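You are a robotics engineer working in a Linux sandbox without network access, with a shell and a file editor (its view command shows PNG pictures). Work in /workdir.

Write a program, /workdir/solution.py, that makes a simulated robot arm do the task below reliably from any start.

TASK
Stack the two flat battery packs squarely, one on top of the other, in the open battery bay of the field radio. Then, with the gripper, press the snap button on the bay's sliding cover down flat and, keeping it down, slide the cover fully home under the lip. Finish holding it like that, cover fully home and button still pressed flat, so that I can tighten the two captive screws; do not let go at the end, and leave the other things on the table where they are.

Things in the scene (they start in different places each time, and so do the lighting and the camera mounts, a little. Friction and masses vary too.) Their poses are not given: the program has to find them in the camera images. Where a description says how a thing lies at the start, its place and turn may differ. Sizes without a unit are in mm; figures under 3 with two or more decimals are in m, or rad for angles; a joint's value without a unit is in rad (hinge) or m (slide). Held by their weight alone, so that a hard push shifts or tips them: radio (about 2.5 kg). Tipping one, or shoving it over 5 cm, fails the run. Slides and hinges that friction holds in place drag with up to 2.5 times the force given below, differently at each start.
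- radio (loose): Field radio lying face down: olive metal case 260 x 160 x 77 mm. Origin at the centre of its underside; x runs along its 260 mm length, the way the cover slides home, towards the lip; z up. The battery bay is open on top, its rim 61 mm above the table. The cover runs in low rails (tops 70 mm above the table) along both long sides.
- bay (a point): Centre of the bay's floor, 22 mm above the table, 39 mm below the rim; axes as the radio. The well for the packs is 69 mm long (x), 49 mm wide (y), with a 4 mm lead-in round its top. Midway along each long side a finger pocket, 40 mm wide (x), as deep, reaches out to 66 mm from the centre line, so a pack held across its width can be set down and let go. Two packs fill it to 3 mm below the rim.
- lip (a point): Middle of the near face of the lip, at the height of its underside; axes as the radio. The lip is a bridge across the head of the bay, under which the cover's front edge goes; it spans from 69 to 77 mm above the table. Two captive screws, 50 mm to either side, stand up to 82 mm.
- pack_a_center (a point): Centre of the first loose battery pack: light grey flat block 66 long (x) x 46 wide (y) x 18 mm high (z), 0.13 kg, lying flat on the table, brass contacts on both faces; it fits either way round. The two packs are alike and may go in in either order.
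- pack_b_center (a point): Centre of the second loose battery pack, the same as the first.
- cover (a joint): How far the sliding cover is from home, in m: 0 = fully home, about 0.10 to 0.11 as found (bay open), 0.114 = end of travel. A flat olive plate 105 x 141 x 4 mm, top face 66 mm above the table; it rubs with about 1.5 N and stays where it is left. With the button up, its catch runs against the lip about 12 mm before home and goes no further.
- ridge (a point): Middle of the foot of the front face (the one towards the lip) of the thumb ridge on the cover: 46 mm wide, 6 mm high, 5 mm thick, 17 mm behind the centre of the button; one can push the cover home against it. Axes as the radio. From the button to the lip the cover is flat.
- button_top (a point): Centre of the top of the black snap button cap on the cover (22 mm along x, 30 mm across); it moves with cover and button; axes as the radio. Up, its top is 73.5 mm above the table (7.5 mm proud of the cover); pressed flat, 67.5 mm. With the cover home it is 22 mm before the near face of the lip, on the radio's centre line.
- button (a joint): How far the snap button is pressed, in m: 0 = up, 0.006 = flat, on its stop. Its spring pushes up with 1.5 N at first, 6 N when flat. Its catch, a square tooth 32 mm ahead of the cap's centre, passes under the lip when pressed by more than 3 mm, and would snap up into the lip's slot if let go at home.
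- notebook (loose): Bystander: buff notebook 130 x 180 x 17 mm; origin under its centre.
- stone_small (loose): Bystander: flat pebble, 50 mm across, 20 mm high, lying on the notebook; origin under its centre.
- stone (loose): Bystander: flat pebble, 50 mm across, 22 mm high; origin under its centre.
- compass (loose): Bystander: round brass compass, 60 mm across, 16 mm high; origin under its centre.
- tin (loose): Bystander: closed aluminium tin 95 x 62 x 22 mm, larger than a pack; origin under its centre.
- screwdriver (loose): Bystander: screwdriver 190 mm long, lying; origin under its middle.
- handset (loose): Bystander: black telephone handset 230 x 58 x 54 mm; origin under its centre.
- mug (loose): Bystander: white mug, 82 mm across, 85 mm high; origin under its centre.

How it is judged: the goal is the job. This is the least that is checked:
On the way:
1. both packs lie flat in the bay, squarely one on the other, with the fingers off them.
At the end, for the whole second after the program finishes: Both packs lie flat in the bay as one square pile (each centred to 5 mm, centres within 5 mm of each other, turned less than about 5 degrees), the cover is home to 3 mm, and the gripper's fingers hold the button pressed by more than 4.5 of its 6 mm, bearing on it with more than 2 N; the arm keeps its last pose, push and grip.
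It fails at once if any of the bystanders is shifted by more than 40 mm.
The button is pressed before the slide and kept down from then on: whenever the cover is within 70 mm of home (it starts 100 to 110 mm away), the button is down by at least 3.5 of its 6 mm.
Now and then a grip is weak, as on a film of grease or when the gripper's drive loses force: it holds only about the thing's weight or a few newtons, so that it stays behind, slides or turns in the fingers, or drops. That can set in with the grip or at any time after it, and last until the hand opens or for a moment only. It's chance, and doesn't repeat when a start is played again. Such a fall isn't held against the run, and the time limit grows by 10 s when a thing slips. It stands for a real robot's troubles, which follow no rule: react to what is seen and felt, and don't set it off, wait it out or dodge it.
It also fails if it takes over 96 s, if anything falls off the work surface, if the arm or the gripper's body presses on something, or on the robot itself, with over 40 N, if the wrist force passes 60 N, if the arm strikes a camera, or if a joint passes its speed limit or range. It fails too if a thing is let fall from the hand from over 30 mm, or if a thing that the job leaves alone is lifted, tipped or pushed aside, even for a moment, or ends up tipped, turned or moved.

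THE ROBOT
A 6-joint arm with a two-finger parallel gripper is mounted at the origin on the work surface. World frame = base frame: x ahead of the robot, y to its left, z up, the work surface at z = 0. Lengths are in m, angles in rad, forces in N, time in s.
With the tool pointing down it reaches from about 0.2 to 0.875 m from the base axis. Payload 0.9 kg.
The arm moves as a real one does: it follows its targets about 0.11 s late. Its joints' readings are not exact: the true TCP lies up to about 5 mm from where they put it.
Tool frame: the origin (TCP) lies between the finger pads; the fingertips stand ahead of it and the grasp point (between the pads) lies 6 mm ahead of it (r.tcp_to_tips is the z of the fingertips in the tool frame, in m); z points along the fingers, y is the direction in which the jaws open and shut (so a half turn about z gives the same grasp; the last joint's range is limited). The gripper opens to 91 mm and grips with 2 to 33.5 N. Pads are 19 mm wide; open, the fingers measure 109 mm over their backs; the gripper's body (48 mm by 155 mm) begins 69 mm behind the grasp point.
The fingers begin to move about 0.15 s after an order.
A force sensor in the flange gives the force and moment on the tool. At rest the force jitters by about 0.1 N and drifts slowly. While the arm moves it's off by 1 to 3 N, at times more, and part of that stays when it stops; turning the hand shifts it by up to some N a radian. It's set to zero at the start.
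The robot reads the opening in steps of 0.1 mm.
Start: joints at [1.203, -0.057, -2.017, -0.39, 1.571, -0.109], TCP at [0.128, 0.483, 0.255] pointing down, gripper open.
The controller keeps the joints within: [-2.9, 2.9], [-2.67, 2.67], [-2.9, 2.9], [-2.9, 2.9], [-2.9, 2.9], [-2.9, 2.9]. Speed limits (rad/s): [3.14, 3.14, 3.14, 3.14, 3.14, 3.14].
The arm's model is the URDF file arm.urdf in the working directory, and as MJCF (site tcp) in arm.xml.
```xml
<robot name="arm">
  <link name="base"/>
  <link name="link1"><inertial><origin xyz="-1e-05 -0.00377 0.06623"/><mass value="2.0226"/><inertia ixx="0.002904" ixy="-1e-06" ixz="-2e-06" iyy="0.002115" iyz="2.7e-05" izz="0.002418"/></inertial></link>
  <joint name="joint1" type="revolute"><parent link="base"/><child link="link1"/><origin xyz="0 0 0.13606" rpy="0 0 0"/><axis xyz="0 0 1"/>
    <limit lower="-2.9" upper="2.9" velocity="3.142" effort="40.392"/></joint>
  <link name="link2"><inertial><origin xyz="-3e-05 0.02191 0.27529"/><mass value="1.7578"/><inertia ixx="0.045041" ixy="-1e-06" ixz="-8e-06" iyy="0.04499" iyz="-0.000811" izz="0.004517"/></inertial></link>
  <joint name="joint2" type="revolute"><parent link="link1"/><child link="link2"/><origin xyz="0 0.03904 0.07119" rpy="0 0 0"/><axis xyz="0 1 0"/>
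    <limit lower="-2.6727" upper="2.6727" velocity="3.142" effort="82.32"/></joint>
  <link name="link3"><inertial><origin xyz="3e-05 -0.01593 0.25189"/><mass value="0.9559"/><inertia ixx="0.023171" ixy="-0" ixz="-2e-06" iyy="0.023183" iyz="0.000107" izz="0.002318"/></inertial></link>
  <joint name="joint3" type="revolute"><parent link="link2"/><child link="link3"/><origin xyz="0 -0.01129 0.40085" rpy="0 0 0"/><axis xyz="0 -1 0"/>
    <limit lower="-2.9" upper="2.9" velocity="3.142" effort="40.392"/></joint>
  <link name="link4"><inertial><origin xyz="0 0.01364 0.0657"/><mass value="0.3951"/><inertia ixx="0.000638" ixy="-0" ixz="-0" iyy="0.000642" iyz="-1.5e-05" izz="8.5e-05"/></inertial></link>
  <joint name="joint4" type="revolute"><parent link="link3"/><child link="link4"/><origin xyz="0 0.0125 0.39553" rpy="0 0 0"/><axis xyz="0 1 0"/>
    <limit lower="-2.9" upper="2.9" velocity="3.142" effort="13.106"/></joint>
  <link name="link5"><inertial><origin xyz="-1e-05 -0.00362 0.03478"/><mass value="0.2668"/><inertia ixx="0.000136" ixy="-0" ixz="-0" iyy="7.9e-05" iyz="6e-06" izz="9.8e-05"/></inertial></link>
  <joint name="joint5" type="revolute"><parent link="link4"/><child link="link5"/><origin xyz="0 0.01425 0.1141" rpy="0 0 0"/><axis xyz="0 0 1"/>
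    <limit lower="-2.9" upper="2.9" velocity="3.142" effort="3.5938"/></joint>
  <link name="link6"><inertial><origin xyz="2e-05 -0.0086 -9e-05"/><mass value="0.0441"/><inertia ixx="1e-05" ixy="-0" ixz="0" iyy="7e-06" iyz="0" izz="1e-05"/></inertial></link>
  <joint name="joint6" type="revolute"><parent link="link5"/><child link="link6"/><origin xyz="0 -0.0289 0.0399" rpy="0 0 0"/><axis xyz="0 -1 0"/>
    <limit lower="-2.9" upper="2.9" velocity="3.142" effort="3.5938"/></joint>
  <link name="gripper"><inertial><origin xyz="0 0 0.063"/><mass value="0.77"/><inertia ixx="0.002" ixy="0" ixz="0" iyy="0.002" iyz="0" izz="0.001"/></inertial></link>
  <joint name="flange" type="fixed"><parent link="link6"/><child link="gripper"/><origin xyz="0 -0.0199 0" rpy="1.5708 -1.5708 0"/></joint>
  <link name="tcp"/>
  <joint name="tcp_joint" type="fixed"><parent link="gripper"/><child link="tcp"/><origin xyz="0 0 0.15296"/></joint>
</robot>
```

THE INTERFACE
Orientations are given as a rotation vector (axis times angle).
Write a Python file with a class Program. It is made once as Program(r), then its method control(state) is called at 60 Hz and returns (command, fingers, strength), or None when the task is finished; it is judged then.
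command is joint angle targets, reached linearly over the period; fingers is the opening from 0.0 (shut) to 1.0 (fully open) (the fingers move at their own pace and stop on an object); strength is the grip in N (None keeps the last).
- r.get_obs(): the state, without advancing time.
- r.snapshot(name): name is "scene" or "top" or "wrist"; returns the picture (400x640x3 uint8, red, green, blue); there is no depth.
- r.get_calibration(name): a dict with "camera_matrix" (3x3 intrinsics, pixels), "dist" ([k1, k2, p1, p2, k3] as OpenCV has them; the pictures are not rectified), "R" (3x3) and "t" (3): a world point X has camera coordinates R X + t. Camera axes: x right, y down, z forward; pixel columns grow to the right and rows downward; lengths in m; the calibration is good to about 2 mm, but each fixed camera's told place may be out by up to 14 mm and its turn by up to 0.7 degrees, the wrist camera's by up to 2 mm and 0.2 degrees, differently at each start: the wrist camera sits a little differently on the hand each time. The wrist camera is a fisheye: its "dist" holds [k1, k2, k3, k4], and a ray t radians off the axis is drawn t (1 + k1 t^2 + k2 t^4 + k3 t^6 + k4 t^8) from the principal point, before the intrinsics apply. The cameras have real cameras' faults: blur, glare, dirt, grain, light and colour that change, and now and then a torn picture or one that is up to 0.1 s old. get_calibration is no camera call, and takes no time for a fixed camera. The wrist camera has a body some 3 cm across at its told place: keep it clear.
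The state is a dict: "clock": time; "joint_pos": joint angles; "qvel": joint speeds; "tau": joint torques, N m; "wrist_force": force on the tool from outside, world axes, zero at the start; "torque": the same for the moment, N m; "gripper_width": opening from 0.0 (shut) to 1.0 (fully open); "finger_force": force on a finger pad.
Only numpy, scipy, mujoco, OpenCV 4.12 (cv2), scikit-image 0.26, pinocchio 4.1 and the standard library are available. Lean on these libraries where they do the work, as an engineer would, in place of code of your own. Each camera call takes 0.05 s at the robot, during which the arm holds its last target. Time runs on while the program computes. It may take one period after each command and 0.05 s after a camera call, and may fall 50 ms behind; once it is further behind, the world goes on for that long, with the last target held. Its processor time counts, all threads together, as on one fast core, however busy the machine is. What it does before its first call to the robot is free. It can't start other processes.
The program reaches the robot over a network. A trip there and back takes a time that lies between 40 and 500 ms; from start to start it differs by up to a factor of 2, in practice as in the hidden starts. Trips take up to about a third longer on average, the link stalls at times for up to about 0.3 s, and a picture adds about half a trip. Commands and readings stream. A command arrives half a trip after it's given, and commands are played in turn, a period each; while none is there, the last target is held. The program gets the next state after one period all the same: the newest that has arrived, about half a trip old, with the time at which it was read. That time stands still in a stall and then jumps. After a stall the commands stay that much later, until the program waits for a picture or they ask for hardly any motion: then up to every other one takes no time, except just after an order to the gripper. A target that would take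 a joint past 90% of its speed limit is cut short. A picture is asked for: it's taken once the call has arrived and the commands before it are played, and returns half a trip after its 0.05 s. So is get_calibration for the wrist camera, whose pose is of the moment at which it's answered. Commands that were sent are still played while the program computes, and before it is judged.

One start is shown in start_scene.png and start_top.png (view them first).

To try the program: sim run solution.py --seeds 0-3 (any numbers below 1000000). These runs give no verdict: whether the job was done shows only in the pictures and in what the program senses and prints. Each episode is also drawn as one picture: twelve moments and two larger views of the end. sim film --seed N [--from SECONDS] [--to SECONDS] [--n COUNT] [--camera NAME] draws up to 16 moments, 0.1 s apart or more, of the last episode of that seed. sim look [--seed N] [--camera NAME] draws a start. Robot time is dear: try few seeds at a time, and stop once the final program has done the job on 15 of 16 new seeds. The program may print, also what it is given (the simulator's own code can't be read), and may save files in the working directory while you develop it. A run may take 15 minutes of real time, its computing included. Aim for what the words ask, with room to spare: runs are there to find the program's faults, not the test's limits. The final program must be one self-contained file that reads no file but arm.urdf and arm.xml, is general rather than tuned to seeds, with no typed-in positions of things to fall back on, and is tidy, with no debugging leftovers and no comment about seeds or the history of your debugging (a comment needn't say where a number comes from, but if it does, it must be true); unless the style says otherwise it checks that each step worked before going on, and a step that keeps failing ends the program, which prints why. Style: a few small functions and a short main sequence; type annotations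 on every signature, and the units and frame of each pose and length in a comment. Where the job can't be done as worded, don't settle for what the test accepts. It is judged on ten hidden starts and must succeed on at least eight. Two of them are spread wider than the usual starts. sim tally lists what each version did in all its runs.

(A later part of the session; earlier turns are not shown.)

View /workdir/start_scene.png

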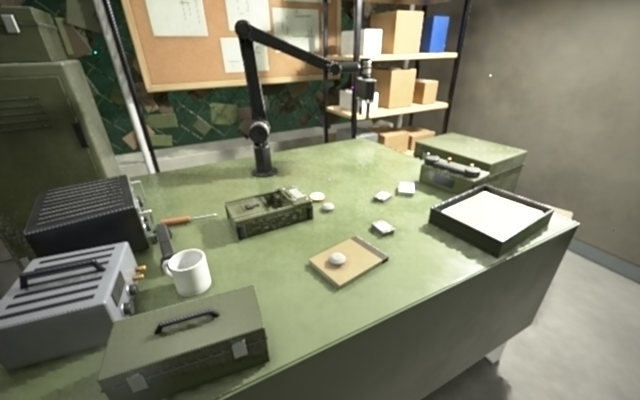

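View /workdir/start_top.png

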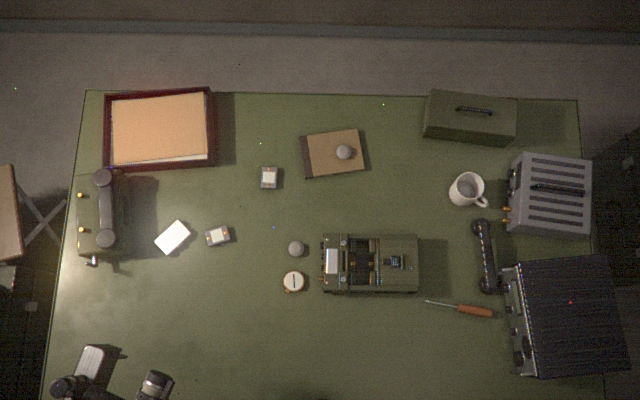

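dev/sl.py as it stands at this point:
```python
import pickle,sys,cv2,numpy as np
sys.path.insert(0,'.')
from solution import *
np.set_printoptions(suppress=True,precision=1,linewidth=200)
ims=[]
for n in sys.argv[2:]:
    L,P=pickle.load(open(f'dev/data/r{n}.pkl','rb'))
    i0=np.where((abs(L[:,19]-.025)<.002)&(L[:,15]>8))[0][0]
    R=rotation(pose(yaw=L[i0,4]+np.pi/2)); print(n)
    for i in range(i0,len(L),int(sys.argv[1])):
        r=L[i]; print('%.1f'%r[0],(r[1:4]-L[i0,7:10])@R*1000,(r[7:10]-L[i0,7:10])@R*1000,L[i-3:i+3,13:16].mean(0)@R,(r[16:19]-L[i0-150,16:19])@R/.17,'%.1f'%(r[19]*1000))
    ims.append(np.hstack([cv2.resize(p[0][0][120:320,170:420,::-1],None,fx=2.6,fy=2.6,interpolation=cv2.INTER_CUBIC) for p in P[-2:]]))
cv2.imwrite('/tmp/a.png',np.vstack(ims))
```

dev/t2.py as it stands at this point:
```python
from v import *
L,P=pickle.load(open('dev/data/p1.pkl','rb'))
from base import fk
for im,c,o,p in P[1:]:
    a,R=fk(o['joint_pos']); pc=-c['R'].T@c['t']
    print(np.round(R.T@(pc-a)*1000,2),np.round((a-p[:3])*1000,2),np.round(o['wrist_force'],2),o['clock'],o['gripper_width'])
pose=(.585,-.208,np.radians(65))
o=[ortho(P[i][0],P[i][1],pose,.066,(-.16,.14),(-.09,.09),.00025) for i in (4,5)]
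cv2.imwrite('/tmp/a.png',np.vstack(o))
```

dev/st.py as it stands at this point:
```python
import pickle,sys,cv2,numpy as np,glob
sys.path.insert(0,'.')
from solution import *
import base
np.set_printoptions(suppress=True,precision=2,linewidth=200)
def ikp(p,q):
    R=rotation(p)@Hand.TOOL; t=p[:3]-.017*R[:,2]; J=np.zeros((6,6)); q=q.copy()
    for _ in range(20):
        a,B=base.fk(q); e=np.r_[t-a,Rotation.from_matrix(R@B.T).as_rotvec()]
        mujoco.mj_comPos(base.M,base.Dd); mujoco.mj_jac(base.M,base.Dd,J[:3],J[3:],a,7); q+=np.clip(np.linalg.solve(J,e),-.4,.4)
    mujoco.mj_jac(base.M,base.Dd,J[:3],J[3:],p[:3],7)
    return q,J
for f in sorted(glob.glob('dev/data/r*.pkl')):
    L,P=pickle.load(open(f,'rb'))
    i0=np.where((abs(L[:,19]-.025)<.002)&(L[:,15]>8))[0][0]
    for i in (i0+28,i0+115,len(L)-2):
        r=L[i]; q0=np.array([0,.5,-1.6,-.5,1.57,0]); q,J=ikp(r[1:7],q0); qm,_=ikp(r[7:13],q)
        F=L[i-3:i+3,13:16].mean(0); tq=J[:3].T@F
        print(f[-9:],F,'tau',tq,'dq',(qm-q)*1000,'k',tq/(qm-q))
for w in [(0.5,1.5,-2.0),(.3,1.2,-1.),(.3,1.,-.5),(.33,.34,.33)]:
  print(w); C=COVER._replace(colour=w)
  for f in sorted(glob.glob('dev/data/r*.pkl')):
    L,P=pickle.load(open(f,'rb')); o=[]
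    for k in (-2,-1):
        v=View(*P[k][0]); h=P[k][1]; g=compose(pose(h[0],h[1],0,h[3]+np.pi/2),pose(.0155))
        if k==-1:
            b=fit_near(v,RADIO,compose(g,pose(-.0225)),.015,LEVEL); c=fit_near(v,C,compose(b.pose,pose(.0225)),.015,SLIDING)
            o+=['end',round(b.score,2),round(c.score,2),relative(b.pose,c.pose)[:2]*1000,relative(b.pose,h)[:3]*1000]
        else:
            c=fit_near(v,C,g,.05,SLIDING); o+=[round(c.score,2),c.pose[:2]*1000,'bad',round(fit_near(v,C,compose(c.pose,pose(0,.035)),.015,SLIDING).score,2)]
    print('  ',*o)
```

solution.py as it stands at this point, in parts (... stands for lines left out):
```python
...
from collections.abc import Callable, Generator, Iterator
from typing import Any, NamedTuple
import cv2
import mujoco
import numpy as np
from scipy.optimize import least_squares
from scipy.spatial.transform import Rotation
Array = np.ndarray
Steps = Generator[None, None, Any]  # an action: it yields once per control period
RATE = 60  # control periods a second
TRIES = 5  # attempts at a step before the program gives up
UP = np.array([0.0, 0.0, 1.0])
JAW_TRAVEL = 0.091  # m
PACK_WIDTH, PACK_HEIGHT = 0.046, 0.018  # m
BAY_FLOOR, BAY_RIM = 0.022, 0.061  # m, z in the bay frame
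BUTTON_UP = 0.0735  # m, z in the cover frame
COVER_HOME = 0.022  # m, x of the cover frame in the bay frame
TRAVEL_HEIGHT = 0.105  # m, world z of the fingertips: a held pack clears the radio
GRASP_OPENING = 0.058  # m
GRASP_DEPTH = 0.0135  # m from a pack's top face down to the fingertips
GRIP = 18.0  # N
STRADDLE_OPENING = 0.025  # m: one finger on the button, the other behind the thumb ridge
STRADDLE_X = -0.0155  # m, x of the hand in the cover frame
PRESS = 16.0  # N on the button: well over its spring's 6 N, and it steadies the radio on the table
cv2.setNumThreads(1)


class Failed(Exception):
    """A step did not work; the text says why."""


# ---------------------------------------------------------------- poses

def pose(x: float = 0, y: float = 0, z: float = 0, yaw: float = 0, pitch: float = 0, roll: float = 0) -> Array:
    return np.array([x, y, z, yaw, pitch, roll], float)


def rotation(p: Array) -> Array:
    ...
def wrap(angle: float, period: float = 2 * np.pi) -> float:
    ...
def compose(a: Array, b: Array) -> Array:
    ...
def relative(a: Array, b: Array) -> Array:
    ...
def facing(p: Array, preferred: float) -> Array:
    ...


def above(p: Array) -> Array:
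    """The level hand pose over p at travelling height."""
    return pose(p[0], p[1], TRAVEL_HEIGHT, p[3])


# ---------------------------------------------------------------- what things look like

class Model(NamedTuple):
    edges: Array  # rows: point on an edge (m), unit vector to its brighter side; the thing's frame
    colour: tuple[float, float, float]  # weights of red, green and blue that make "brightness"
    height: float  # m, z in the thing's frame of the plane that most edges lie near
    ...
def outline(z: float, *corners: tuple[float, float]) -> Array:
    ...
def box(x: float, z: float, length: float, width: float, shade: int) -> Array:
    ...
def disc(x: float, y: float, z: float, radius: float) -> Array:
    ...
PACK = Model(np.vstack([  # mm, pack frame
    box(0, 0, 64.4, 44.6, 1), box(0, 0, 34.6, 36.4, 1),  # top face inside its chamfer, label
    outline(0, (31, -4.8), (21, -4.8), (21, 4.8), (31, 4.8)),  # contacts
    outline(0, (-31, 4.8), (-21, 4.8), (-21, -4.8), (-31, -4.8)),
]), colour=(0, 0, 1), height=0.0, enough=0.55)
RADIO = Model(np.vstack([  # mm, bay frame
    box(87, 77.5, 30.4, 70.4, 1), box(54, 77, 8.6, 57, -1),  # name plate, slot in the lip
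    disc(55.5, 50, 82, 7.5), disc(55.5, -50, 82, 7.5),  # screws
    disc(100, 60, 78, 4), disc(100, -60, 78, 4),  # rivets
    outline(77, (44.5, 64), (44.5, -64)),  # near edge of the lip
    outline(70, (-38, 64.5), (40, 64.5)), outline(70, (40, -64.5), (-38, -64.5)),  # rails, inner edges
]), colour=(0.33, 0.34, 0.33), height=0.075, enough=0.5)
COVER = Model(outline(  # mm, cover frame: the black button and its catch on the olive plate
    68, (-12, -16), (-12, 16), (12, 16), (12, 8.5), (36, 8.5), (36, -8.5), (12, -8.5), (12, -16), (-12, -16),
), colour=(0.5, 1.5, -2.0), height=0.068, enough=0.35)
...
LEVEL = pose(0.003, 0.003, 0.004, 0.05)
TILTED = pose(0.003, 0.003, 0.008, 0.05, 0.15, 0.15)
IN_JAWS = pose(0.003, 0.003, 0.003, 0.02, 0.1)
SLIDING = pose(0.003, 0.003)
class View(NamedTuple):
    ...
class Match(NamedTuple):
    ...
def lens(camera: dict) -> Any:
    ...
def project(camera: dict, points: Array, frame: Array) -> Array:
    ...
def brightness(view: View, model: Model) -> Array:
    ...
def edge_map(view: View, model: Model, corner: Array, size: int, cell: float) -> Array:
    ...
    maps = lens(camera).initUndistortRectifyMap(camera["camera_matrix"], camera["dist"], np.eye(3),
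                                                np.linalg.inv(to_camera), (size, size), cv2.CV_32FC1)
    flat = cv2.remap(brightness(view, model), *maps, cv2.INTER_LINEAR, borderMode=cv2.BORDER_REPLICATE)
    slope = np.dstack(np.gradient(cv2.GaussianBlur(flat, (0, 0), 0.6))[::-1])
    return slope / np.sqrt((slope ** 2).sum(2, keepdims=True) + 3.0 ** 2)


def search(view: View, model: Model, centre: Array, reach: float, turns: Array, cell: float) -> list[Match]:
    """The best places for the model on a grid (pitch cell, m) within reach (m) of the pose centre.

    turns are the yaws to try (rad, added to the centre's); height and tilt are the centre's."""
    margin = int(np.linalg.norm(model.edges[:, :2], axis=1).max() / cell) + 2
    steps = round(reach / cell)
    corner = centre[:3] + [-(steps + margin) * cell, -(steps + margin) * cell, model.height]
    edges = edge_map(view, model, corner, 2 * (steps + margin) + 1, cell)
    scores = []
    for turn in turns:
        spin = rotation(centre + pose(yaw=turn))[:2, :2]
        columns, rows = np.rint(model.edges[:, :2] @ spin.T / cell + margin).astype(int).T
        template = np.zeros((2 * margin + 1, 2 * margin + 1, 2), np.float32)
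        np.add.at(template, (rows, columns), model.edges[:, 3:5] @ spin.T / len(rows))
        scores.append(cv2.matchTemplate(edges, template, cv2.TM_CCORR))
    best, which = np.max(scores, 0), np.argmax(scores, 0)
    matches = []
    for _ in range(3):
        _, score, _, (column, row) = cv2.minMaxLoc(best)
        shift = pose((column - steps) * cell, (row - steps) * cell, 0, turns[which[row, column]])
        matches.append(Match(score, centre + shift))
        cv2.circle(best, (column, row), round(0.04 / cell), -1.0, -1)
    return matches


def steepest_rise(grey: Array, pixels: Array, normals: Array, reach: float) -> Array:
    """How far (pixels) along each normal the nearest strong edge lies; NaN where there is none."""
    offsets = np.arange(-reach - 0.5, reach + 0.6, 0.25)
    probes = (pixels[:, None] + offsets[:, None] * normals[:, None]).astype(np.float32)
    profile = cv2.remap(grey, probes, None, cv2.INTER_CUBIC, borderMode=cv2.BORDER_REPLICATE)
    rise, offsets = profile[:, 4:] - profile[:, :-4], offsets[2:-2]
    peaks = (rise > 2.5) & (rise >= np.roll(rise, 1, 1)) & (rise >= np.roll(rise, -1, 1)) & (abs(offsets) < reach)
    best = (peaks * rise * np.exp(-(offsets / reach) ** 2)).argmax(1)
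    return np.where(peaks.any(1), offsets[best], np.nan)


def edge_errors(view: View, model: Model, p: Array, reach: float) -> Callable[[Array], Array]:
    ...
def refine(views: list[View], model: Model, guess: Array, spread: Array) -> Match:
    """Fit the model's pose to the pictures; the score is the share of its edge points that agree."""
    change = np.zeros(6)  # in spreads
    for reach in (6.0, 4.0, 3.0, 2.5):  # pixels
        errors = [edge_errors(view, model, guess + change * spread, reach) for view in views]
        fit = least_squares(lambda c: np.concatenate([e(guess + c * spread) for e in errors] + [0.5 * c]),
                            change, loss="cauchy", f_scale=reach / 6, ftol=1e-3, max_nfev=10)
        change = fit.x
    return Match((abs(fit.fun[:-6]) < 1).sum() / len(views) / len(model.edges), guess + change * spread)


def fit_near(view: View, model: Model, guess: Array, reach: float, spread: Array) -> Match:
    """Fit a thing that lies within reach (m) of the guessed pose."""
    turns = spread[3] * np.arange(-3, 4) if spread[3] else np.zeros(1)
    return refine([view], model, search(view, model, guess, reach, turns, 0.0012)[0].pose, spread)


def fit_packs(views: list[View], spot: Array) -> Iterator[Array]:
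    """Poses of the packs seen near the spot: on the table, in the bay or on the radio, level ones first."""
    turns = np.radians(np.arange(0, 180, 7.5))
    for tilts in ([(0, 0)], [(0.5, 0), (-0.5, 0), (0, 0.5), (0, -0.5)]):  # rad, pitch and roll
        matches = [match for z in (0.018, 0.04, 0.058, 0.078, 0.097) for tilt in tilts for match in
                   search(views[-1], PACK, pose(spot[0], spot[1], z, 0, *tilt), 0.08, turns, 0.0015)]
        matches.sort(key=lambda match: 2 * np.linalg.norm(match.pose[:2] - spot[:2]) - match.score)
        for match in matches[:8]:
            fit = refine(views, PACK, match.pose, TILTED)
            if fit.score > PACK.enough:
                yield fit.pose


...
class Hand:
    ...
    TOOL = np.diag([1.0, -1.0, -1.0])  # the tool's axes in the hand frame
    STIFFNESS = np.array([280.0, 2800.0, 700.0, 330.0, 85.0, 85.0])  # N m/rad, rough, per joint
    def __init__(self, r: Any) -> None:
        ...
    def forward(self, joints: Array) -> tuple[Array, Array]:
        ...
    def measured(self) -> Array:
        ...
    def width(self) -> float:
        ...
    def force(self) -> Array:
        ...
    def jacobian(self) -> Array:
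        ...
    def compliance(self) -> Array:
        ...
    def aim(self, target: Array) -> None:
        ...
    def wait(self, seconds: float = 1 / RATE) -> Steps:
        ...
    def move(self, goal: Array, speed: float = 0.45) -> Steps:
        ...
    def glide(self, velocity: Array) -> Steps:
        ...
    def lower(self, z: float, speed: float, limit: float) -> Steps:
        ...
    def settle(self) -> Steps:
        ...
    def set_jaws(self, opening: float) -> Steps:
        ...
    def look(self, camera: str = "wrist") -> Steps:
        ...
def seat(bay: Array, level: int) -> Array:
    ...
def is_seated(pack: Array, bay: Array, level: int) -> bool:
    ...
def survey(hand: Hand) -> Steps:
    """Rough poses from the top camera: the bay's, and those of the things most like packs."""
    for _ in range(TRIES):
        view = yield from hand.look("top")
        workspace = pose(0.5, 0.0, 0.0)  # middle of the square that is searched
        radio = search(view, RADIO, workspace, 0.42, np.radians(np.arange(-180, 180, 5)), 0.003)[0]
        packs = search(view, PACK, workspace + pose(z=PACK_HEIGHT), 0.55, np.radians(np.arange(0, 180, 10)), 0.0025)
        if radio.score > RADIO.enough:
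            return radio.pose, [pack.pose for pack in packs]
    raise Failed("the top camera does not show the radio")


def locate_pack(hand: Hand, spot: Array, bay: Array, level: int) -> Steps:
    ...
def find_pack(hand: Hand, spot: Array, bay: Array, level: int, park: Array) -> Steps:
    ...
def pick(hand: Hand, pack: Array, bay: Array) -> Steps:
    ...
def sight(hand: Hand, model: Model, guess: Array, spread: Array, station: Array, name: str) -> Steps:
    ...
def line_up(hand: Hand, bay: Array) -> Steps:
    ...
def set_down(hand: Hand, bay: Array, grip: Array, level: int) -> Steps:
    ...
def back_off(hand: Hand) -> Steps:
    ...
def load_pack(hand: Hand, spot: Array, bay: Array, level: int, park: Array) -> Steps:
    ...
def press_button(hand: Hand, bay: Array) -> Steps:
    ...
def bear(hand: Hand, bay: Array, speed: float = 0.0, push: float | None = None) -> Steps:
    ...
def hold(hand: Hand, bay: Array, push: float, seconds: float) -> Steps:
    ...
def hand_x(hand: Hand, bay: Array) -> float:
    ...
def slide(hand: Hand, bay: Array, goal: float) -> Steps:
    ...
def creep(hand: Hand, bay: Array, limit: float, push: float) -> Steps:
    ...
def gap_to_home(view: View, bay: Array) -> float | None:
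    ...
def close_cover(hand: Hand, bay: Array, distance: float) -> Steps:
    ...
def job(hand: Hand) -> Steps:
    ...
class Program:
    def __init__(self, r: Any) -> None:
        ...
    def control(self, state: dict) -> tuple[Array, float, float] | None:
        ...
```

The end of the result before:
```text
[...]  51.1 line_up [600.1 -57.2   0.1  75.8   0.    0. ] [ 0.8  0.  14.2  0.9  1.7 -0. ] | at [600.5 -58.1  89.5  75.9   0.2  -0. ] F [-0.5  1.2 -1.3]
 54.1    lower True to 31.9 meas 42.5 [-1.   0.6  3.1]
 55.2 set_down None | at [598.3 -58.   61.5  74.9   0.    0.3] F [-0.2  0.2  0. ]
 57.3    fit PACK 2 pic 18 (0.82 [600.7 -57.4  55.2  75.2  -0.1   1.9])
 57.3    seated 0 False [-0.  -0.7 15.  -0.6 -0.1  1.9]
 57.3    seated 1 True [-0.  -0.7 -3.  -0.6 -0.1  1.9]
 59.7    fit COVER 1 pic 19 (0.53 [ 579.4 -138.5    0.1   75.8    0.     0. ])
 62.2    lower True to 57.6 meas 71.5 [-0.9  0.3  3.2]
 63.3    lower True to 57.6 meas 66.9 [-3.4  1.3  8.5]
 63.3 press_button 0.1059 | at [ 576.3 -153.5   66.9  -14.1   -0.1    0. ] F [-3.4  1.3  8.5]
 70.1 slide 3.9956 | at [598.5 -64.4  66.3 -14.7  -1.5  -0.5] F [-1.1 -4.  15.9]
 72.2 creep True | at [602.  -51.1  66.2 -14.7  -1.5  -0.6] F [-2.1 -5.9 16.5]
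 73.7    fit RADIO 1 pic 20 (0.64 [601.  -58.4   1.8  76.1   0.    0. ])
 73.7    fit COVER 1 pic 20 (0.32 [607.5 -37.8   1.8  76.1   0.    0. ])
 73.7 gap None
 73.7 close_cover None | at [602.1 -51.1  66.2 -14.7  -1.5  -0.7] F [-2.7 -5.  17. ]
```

```bash
cd /workdir; cat > dev/show.py <<'E'
import pickle,sys,cv2,numpy as np
ims=[]
for a in sys.argv[1:]:
    n,ks=a.split(':'); L,P=pickle.load(open(f'dev/data/r{n}.pkl','rb'))
    for k in ks.split(','):
        im=cv2.resize(P[int(k)][0][0][70:290,200:420,::-1],None,fx=1.8,fy=1.8,interpolation=cv2.INTER_CUBIC); cv2.putText(im,f'{n}:{k}',(5,15),0,.5,(0,0,255)); ims.append(im)
while len(ims)%4: ims.append(ims[0]*0)
cv2.imwrite('/tmp/a.png',np.vstack([np.hstack(ims[i:i+4]) for i in range(0,len(ims),4)]))
E
python dev/show.py 2238701:7,8,11,12 2238419:5,6 2238600:5,6 2238667:5,6,7,8 2238701:20 2238419:14 2238600:18 2238667:20
```

View /tmp/a.png

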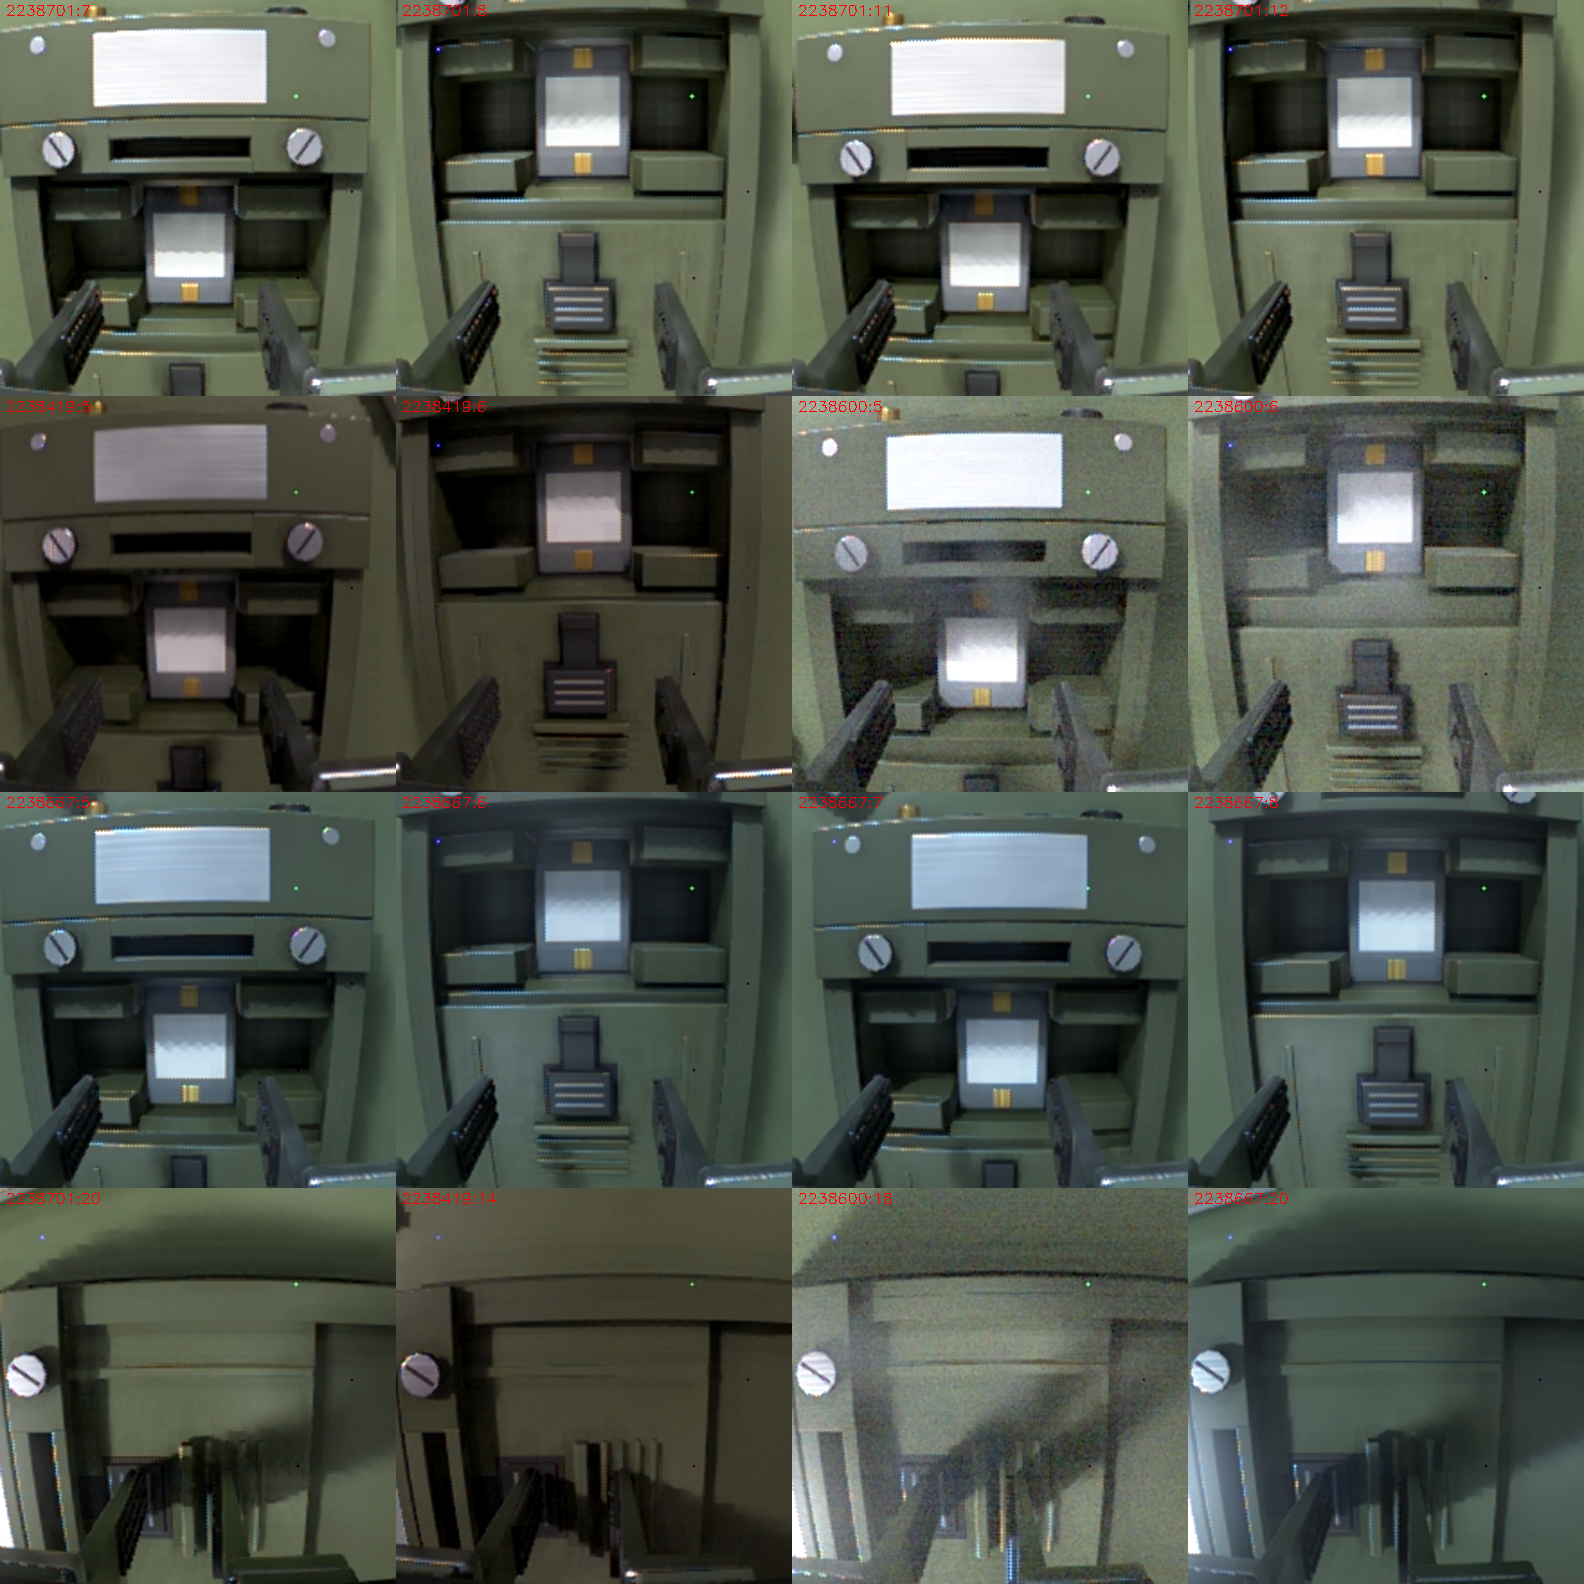

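```bash
cd /workdir; cat > dev/ed.py <<'E'
class Ed:
    def __init__(s,f='solution.py'): s.f=f; s.s=open(f).read()
    def rep(s,a,b):
        assert s.s.count(a)==1,(a,s.s.count(a)); s.s=s.s.replace(a,b)
    def between(s,a,b,t):
        i=s.s.index(a); j=s.s.index(b,i); s.s=s.s[:i]+t+s.s[j:]
    def save(s): open(s.f,'w').write(s.s)
E
python - <<'E'
import sys; sys.path.insert(0,'dev')
from ed import Ed
e=Ed()
e.rep("def search(view: View, model: Model, centre: Array, reach: float, turns: Array, cell: float) -> list[Match]:","def search(views: list[View], model: Model, centre: Array, reach: float, turns: Array, cell: float) -> list[Match]:")
e.rep("edges = edge_map(view, model, corner, 2 * (steps + margin) + 1, cell)","edges = np.mean([edge_map(view, model, corner, 2 * (steps + margin) + 1, cell) for view in views], 0)")
e.rep("search(view, model, guess","search([view], model, guess")
e.rep("search(view, RADIO","search([view], RADIO"); e.rep("search(view, PACK","search([view], PACK")
e.rep("(peaks * rise * np.exp","(peaks * np.minimum(rise, 8.0) * np.exp")
e.rep("for reach in (6.0, 4.0, 3.0, 2.5):","for reach in (4.0, 3.0, 2.5, 2.5):")
e.between("def fit_packs","# ------------------------------------------------------------","""def fit_packs(views: list[View], spot: Array) -> list[Array]:
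    \"\"\"Poses of packs seen near the spot, on the table, in the bay or on the radio; the best first.\"\"\"
    turns = np.radians(np.arange(0, 180, 6))
    fits = []
    for tilts in ([(0, 0)], [(0.5, 0), (-0.5, 0), (0, 0.5), (0, -0.5)]):  # rad, pitch and roll
        matches = [match for z in PACK_HEIGHT + np.arange(0, 0.085, 0.01) for tilt in tilts for match in
                   search(views, PACK, pose(spot[0], spot[1], z, 0, *tilt), 0.07, turns, 0.0015)]
        matches.sort(key=lambda match: np.linalg.norm(match.pose[:2] - spot[:2]) - match.score)
        fits += [refine(views, PACK, match.pose, TILTED) for match in matches[:4]]
        if max(fit.score for fit in fits) > 0.7:
            break
    return [fit.pose for fit in sorted(fits, key=lambda fit: -fit.score) if fit.score > PACK.enough]


""")
e.save()
E
cat > dev/ev.py <<'E'
import pickle,sys,cv2,numpy as np,glob,time
sys.path.insert(0,'.')
import solution as S
from solution import *
np.set_printoptions(suppress=True,precision=1,linewidth=200)
ref=S.refine; log=[]
def r2(*a):
    m=ref(*a); log.append(m); return m
S.refine=r2
for f in sorted(glob.glob('dev/data/r*.pkl')):
    if len(sys.argv)>1 and f[10:-4] not in sys.argv: continue
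    L,P=pickle.load(open(f,'rb'))
    for k in range(1,len(P)-1):
        a,b=P[k][1],P[k+1][1]
        if abs(np.linalg.norm(a[:3]-b[:3])-.07)<.003 and abs(a[2]-b[2])<.003 and abs(wrap(a[3]-b[3]))<.05:
            log.clear(); t=time.process_time(); r=fit_packs([View(*P[k][0]),View(*P[k+1][0])],a); t=time.process_time()-t
            m=max(log,key=lambda m:m.score)
            print(f[10:-4],k,'%.2fs'%t,np.round([x.score*100 for x in log]),m.pose[:3]*1000,np.degrees(m.pose[3:]))
E
python dev/ev.py
```

```text
2236546 1 0.65s [94. 94. 93. 86.] [461.9 149.8  18.2] [162.4  -0.1  -0. ]
2236546 5 0.62s [77. 77. 76. 51.] [576.  -98.3  41.5] [94.  -3.5  1.8]
2236546 7 0.65s [85. 83. 83. 81.] [680.7 158.7  17.4] [23.6 -1.   1.3]
2236546 11 0.62s [88. 90. 89. 91.] [576.  -98.4  59.4] [94.2 -2.2  1.7]
2236595 1 0.62s [94. 93. 93. 53.] [487.6 328.8  16.8] [ 4.8 -0.2  1. ]
2236595 5 0.68s [81. 81. 83. 59.] [472.8 -51.2  39.3] [111.7  -3.2   0.1]
2236595 7 0.61s [93. 93. 94. 49.] [520.6 142.5  18.4] [137.5  -1.2   0.8]
2236595 11 0.61s [88. 86. 87. 50.] [473.2 -51.5  57.8] [111.3  -0.5  -0.1]
2236705 1 0.62s [89. 89. 93. 49.] [332.5 277.8  17. ] [137.8   0.8   0.3]
2236705 3 0.63s [91. 91. 91. 89.] [332.  277.4  16.7] [137.3  -0.1   1.5]
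2236705 7 0.65s [76. 75. 75. 55.] [ 461.4 -130.5   38.4] [70.5 -3.3  2.9]
2236705 9 0.63s [83. 86. 86. 45.] [588.9 172.3  18.3] [130.7  -2.4   3.5]
2236705 13 0.59s [87. 86. 83. 88.] [ 461.2 -131.4   57.5] [71.4 -1.5 -0. ]
2238419 1 0.64s [79. 81. 82. 74.] [409.4 322.9  18.4] [91.9  0.8 -0.9]
2238419 5 2.90s [59. 67. 68. 61. 68. 66. 48. 59.] [ 620.7 -103.2   33.1] [80.   1.   3.1]
2238419 7 0.68s [93. 94. 94. 94.] [563.7 312.6  16.7] [155.9  -0.6  -0.1]
2238419 11 0.61s [91. 90. 92. 89.] [ 620.6 -103.6   56.8] [81.1 -1.   0.4]
2238600 1 0.62s [93. 93. 93. 48.] [519.7 280.8  18.8] [145.4  -1.5   0.9]
2238600 5 0.63s [76. 77. 72. 62.] [ 500.1 -158.8   37.6] [85.1  9.1  3.1]
2238600 6 2.88s [42. 34. 31. 39. 31. 36. 39. 45.] [ 500.7 -160.4   46.2] [ 82.  -17.8   6.2]
2238600 9 0.66s [78. 60. 65. 80.] [ 500.2 -160.4   40.9] [83.8 -3.4  3.1]
2238600 11 0.63s [93. 92. 93. 44.] [430.2 352.7  16.7] [35.7  0.7  0.5]
2238600 15 0.63s [91. 88. 89. 55.] [ 500.2 -160.5   58.6] [84.3 -1.3  0.2]
2238667 1 0.67s [93. 92. 92. 92.] [430.1  87.3  17.7] [51.5 -0.3  0. ]
2238667 5 2.85s [66. 66. 63. 52. 50. 64. 53. 62.] [586.7 -54.8  40.4] [76.3 -3.1  3.8]
2238667 7 0.62s [70. 62. 63. 40.] [600.5 -57.9  41. ] [ 75.1 -10.2   2.2]
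2238667 11 2.83s [64. 63. 64. 59. 47. 51. 59. 51.] [602.  -53.9  46.4] [75.9 -3.6 -0.1]
2238667 13 0.60s [82. 83. 78. 70.] [556.3 136.8  16.1] [37.9 -0.1  0.6]
2238667 17 0.63s [83. 84. 81. 84.] [600.7 -57.4  55.2] [75.1 -0.2  1.8]
2238701 1 0.63s [75. 76. 76. 74.] [510.4 194.8  17.9] [62.  -3.3  1. ]
2238701 3 0.61s [89. 88. 90. 49.] [510.3 194.2  16.2] [62.8 -1.7 -2.1]
2238701 7 0.61s [66. 71. 69. 66.] [588.  -19.9  32.2] [70.8  0.8  3.1]
2238701 8 2.85s [37. 29. 40. 35. 36. 39. 21. 36.] [587.8 -19.1  52.9] [ 73.7 -13.7  -6.3]
2238701 11 2.96s [53. 59. 57. 51. 55. 48. 50. 50.] [589.1 -19.9  36.2] [71.7  6.6  0.1]
2238701 13 0.60s [89. 90. 88. 23.] [565.7 388.6  15.1] [70.3  0.5  0.7]
2238701 17 0.63s [81. 84. 82. 83.] [589.4 -19.8  59.7] [70.  -4.7  2.1]
```

```bash
cd /workdir; cat > dev/ov.py <<'E'
import pickle,sys,cv2,numpy as np,glob,time
sys.path.insert(0,'.')
from solution import *
np.set_printoptions(suppress=True,precision=1,linewidth=200)
ims=[]
for n,k in [(2238419,5),(2238600,5),(2238701,7),(2238701,11),(2238667,5),(2238667,11)]:
    L,P=pickle.load(open(f'dev/data/r{n}.pkl','rb'))
    for j in (k,k+1):
        v=View(*P[j][0]); h=P[k][1]
        b=fit_near(v,RADIO,pose(h[0],h[1],0,h[3]),.02,LEVEL)
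        m=fit_near(v,PACK,seat(b.pose,0),.006,pose(.003,.003,0,.02))
        print(n,j,round(b.score,2),b.pose[:3]*1000,round(m.score,2),relative(b.pose,m.pose)[:3]*1000)
        im=cv2.resize(v.image[...,::-1],None,fx=4,fy=4,interpolation=cv2.INTER_CUBIC)
        U=project(v.camera,PACK.edges[:,:3],m.pose)*4+1.5
        for u in U: cv2.circle(im,(round(u[0]),round(u[1])),1,(0,0,255),-1)
        ims.append(cv2.getRectSubPix(im,(350,400),tuple(U.mean(0))))
cv2.imwrite('/tmp/a.png',np.vstack([np.hstack(ims[i:i+4]) for i in range(0,len(ims),4)]))
E
python dev/ov.py
```

View /tmp/a.png

```text
2238419 5 0.8 [ 620.1 -103.    -0.2] 0.68 [ 2.7 -1.4 40. ]
2238419 6 0.85 [ 619.2 -104.9    0.2] 0.6 [ 2.5 -1.5 40. ]
2238600 5 0.88 [ 499.7 -160.3    1.4] 0.76 [ 1.2 -0.7 40. ]
2238600 6 0.94 [ 499.3 -160.6    1.9] 0.69 [ 2.1 -0.4 40. ]
2238701 7 0.92 [587.8 -19.2  -0.7] 0.75 [ 2.6 -1.3 40. ]
2238701 8 0.9 [586.7 -21.7  -0.8] 0.69 [ 2.5 -1.2 40. ]
2238701 11 0.89 [589.  -21.7  -0.8] 0.69 [ 1.4 -0.9 40. ]
2238701 12 0.9 [587.7 -21.1  -1.1] 0.74 [ 1.7 -0.5 40. ]
2238667 5 0.88 [586.4 -54.4   0.9] 0.72 [ 0.2 -0.7 40. ]
2238667 6 0.87 [585.5 -54.9   1.1] 0.6 [ 0.9 -0.5 40. ]
2238667 11 0.84 [600.6 -57.7   0.6] 0.82 [ 2.1 -0.6 40. ]
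2238667 12 0.89 [599.8 -57.1   0.9] 0.71 [ 2.8 -0.4 40. ]
```

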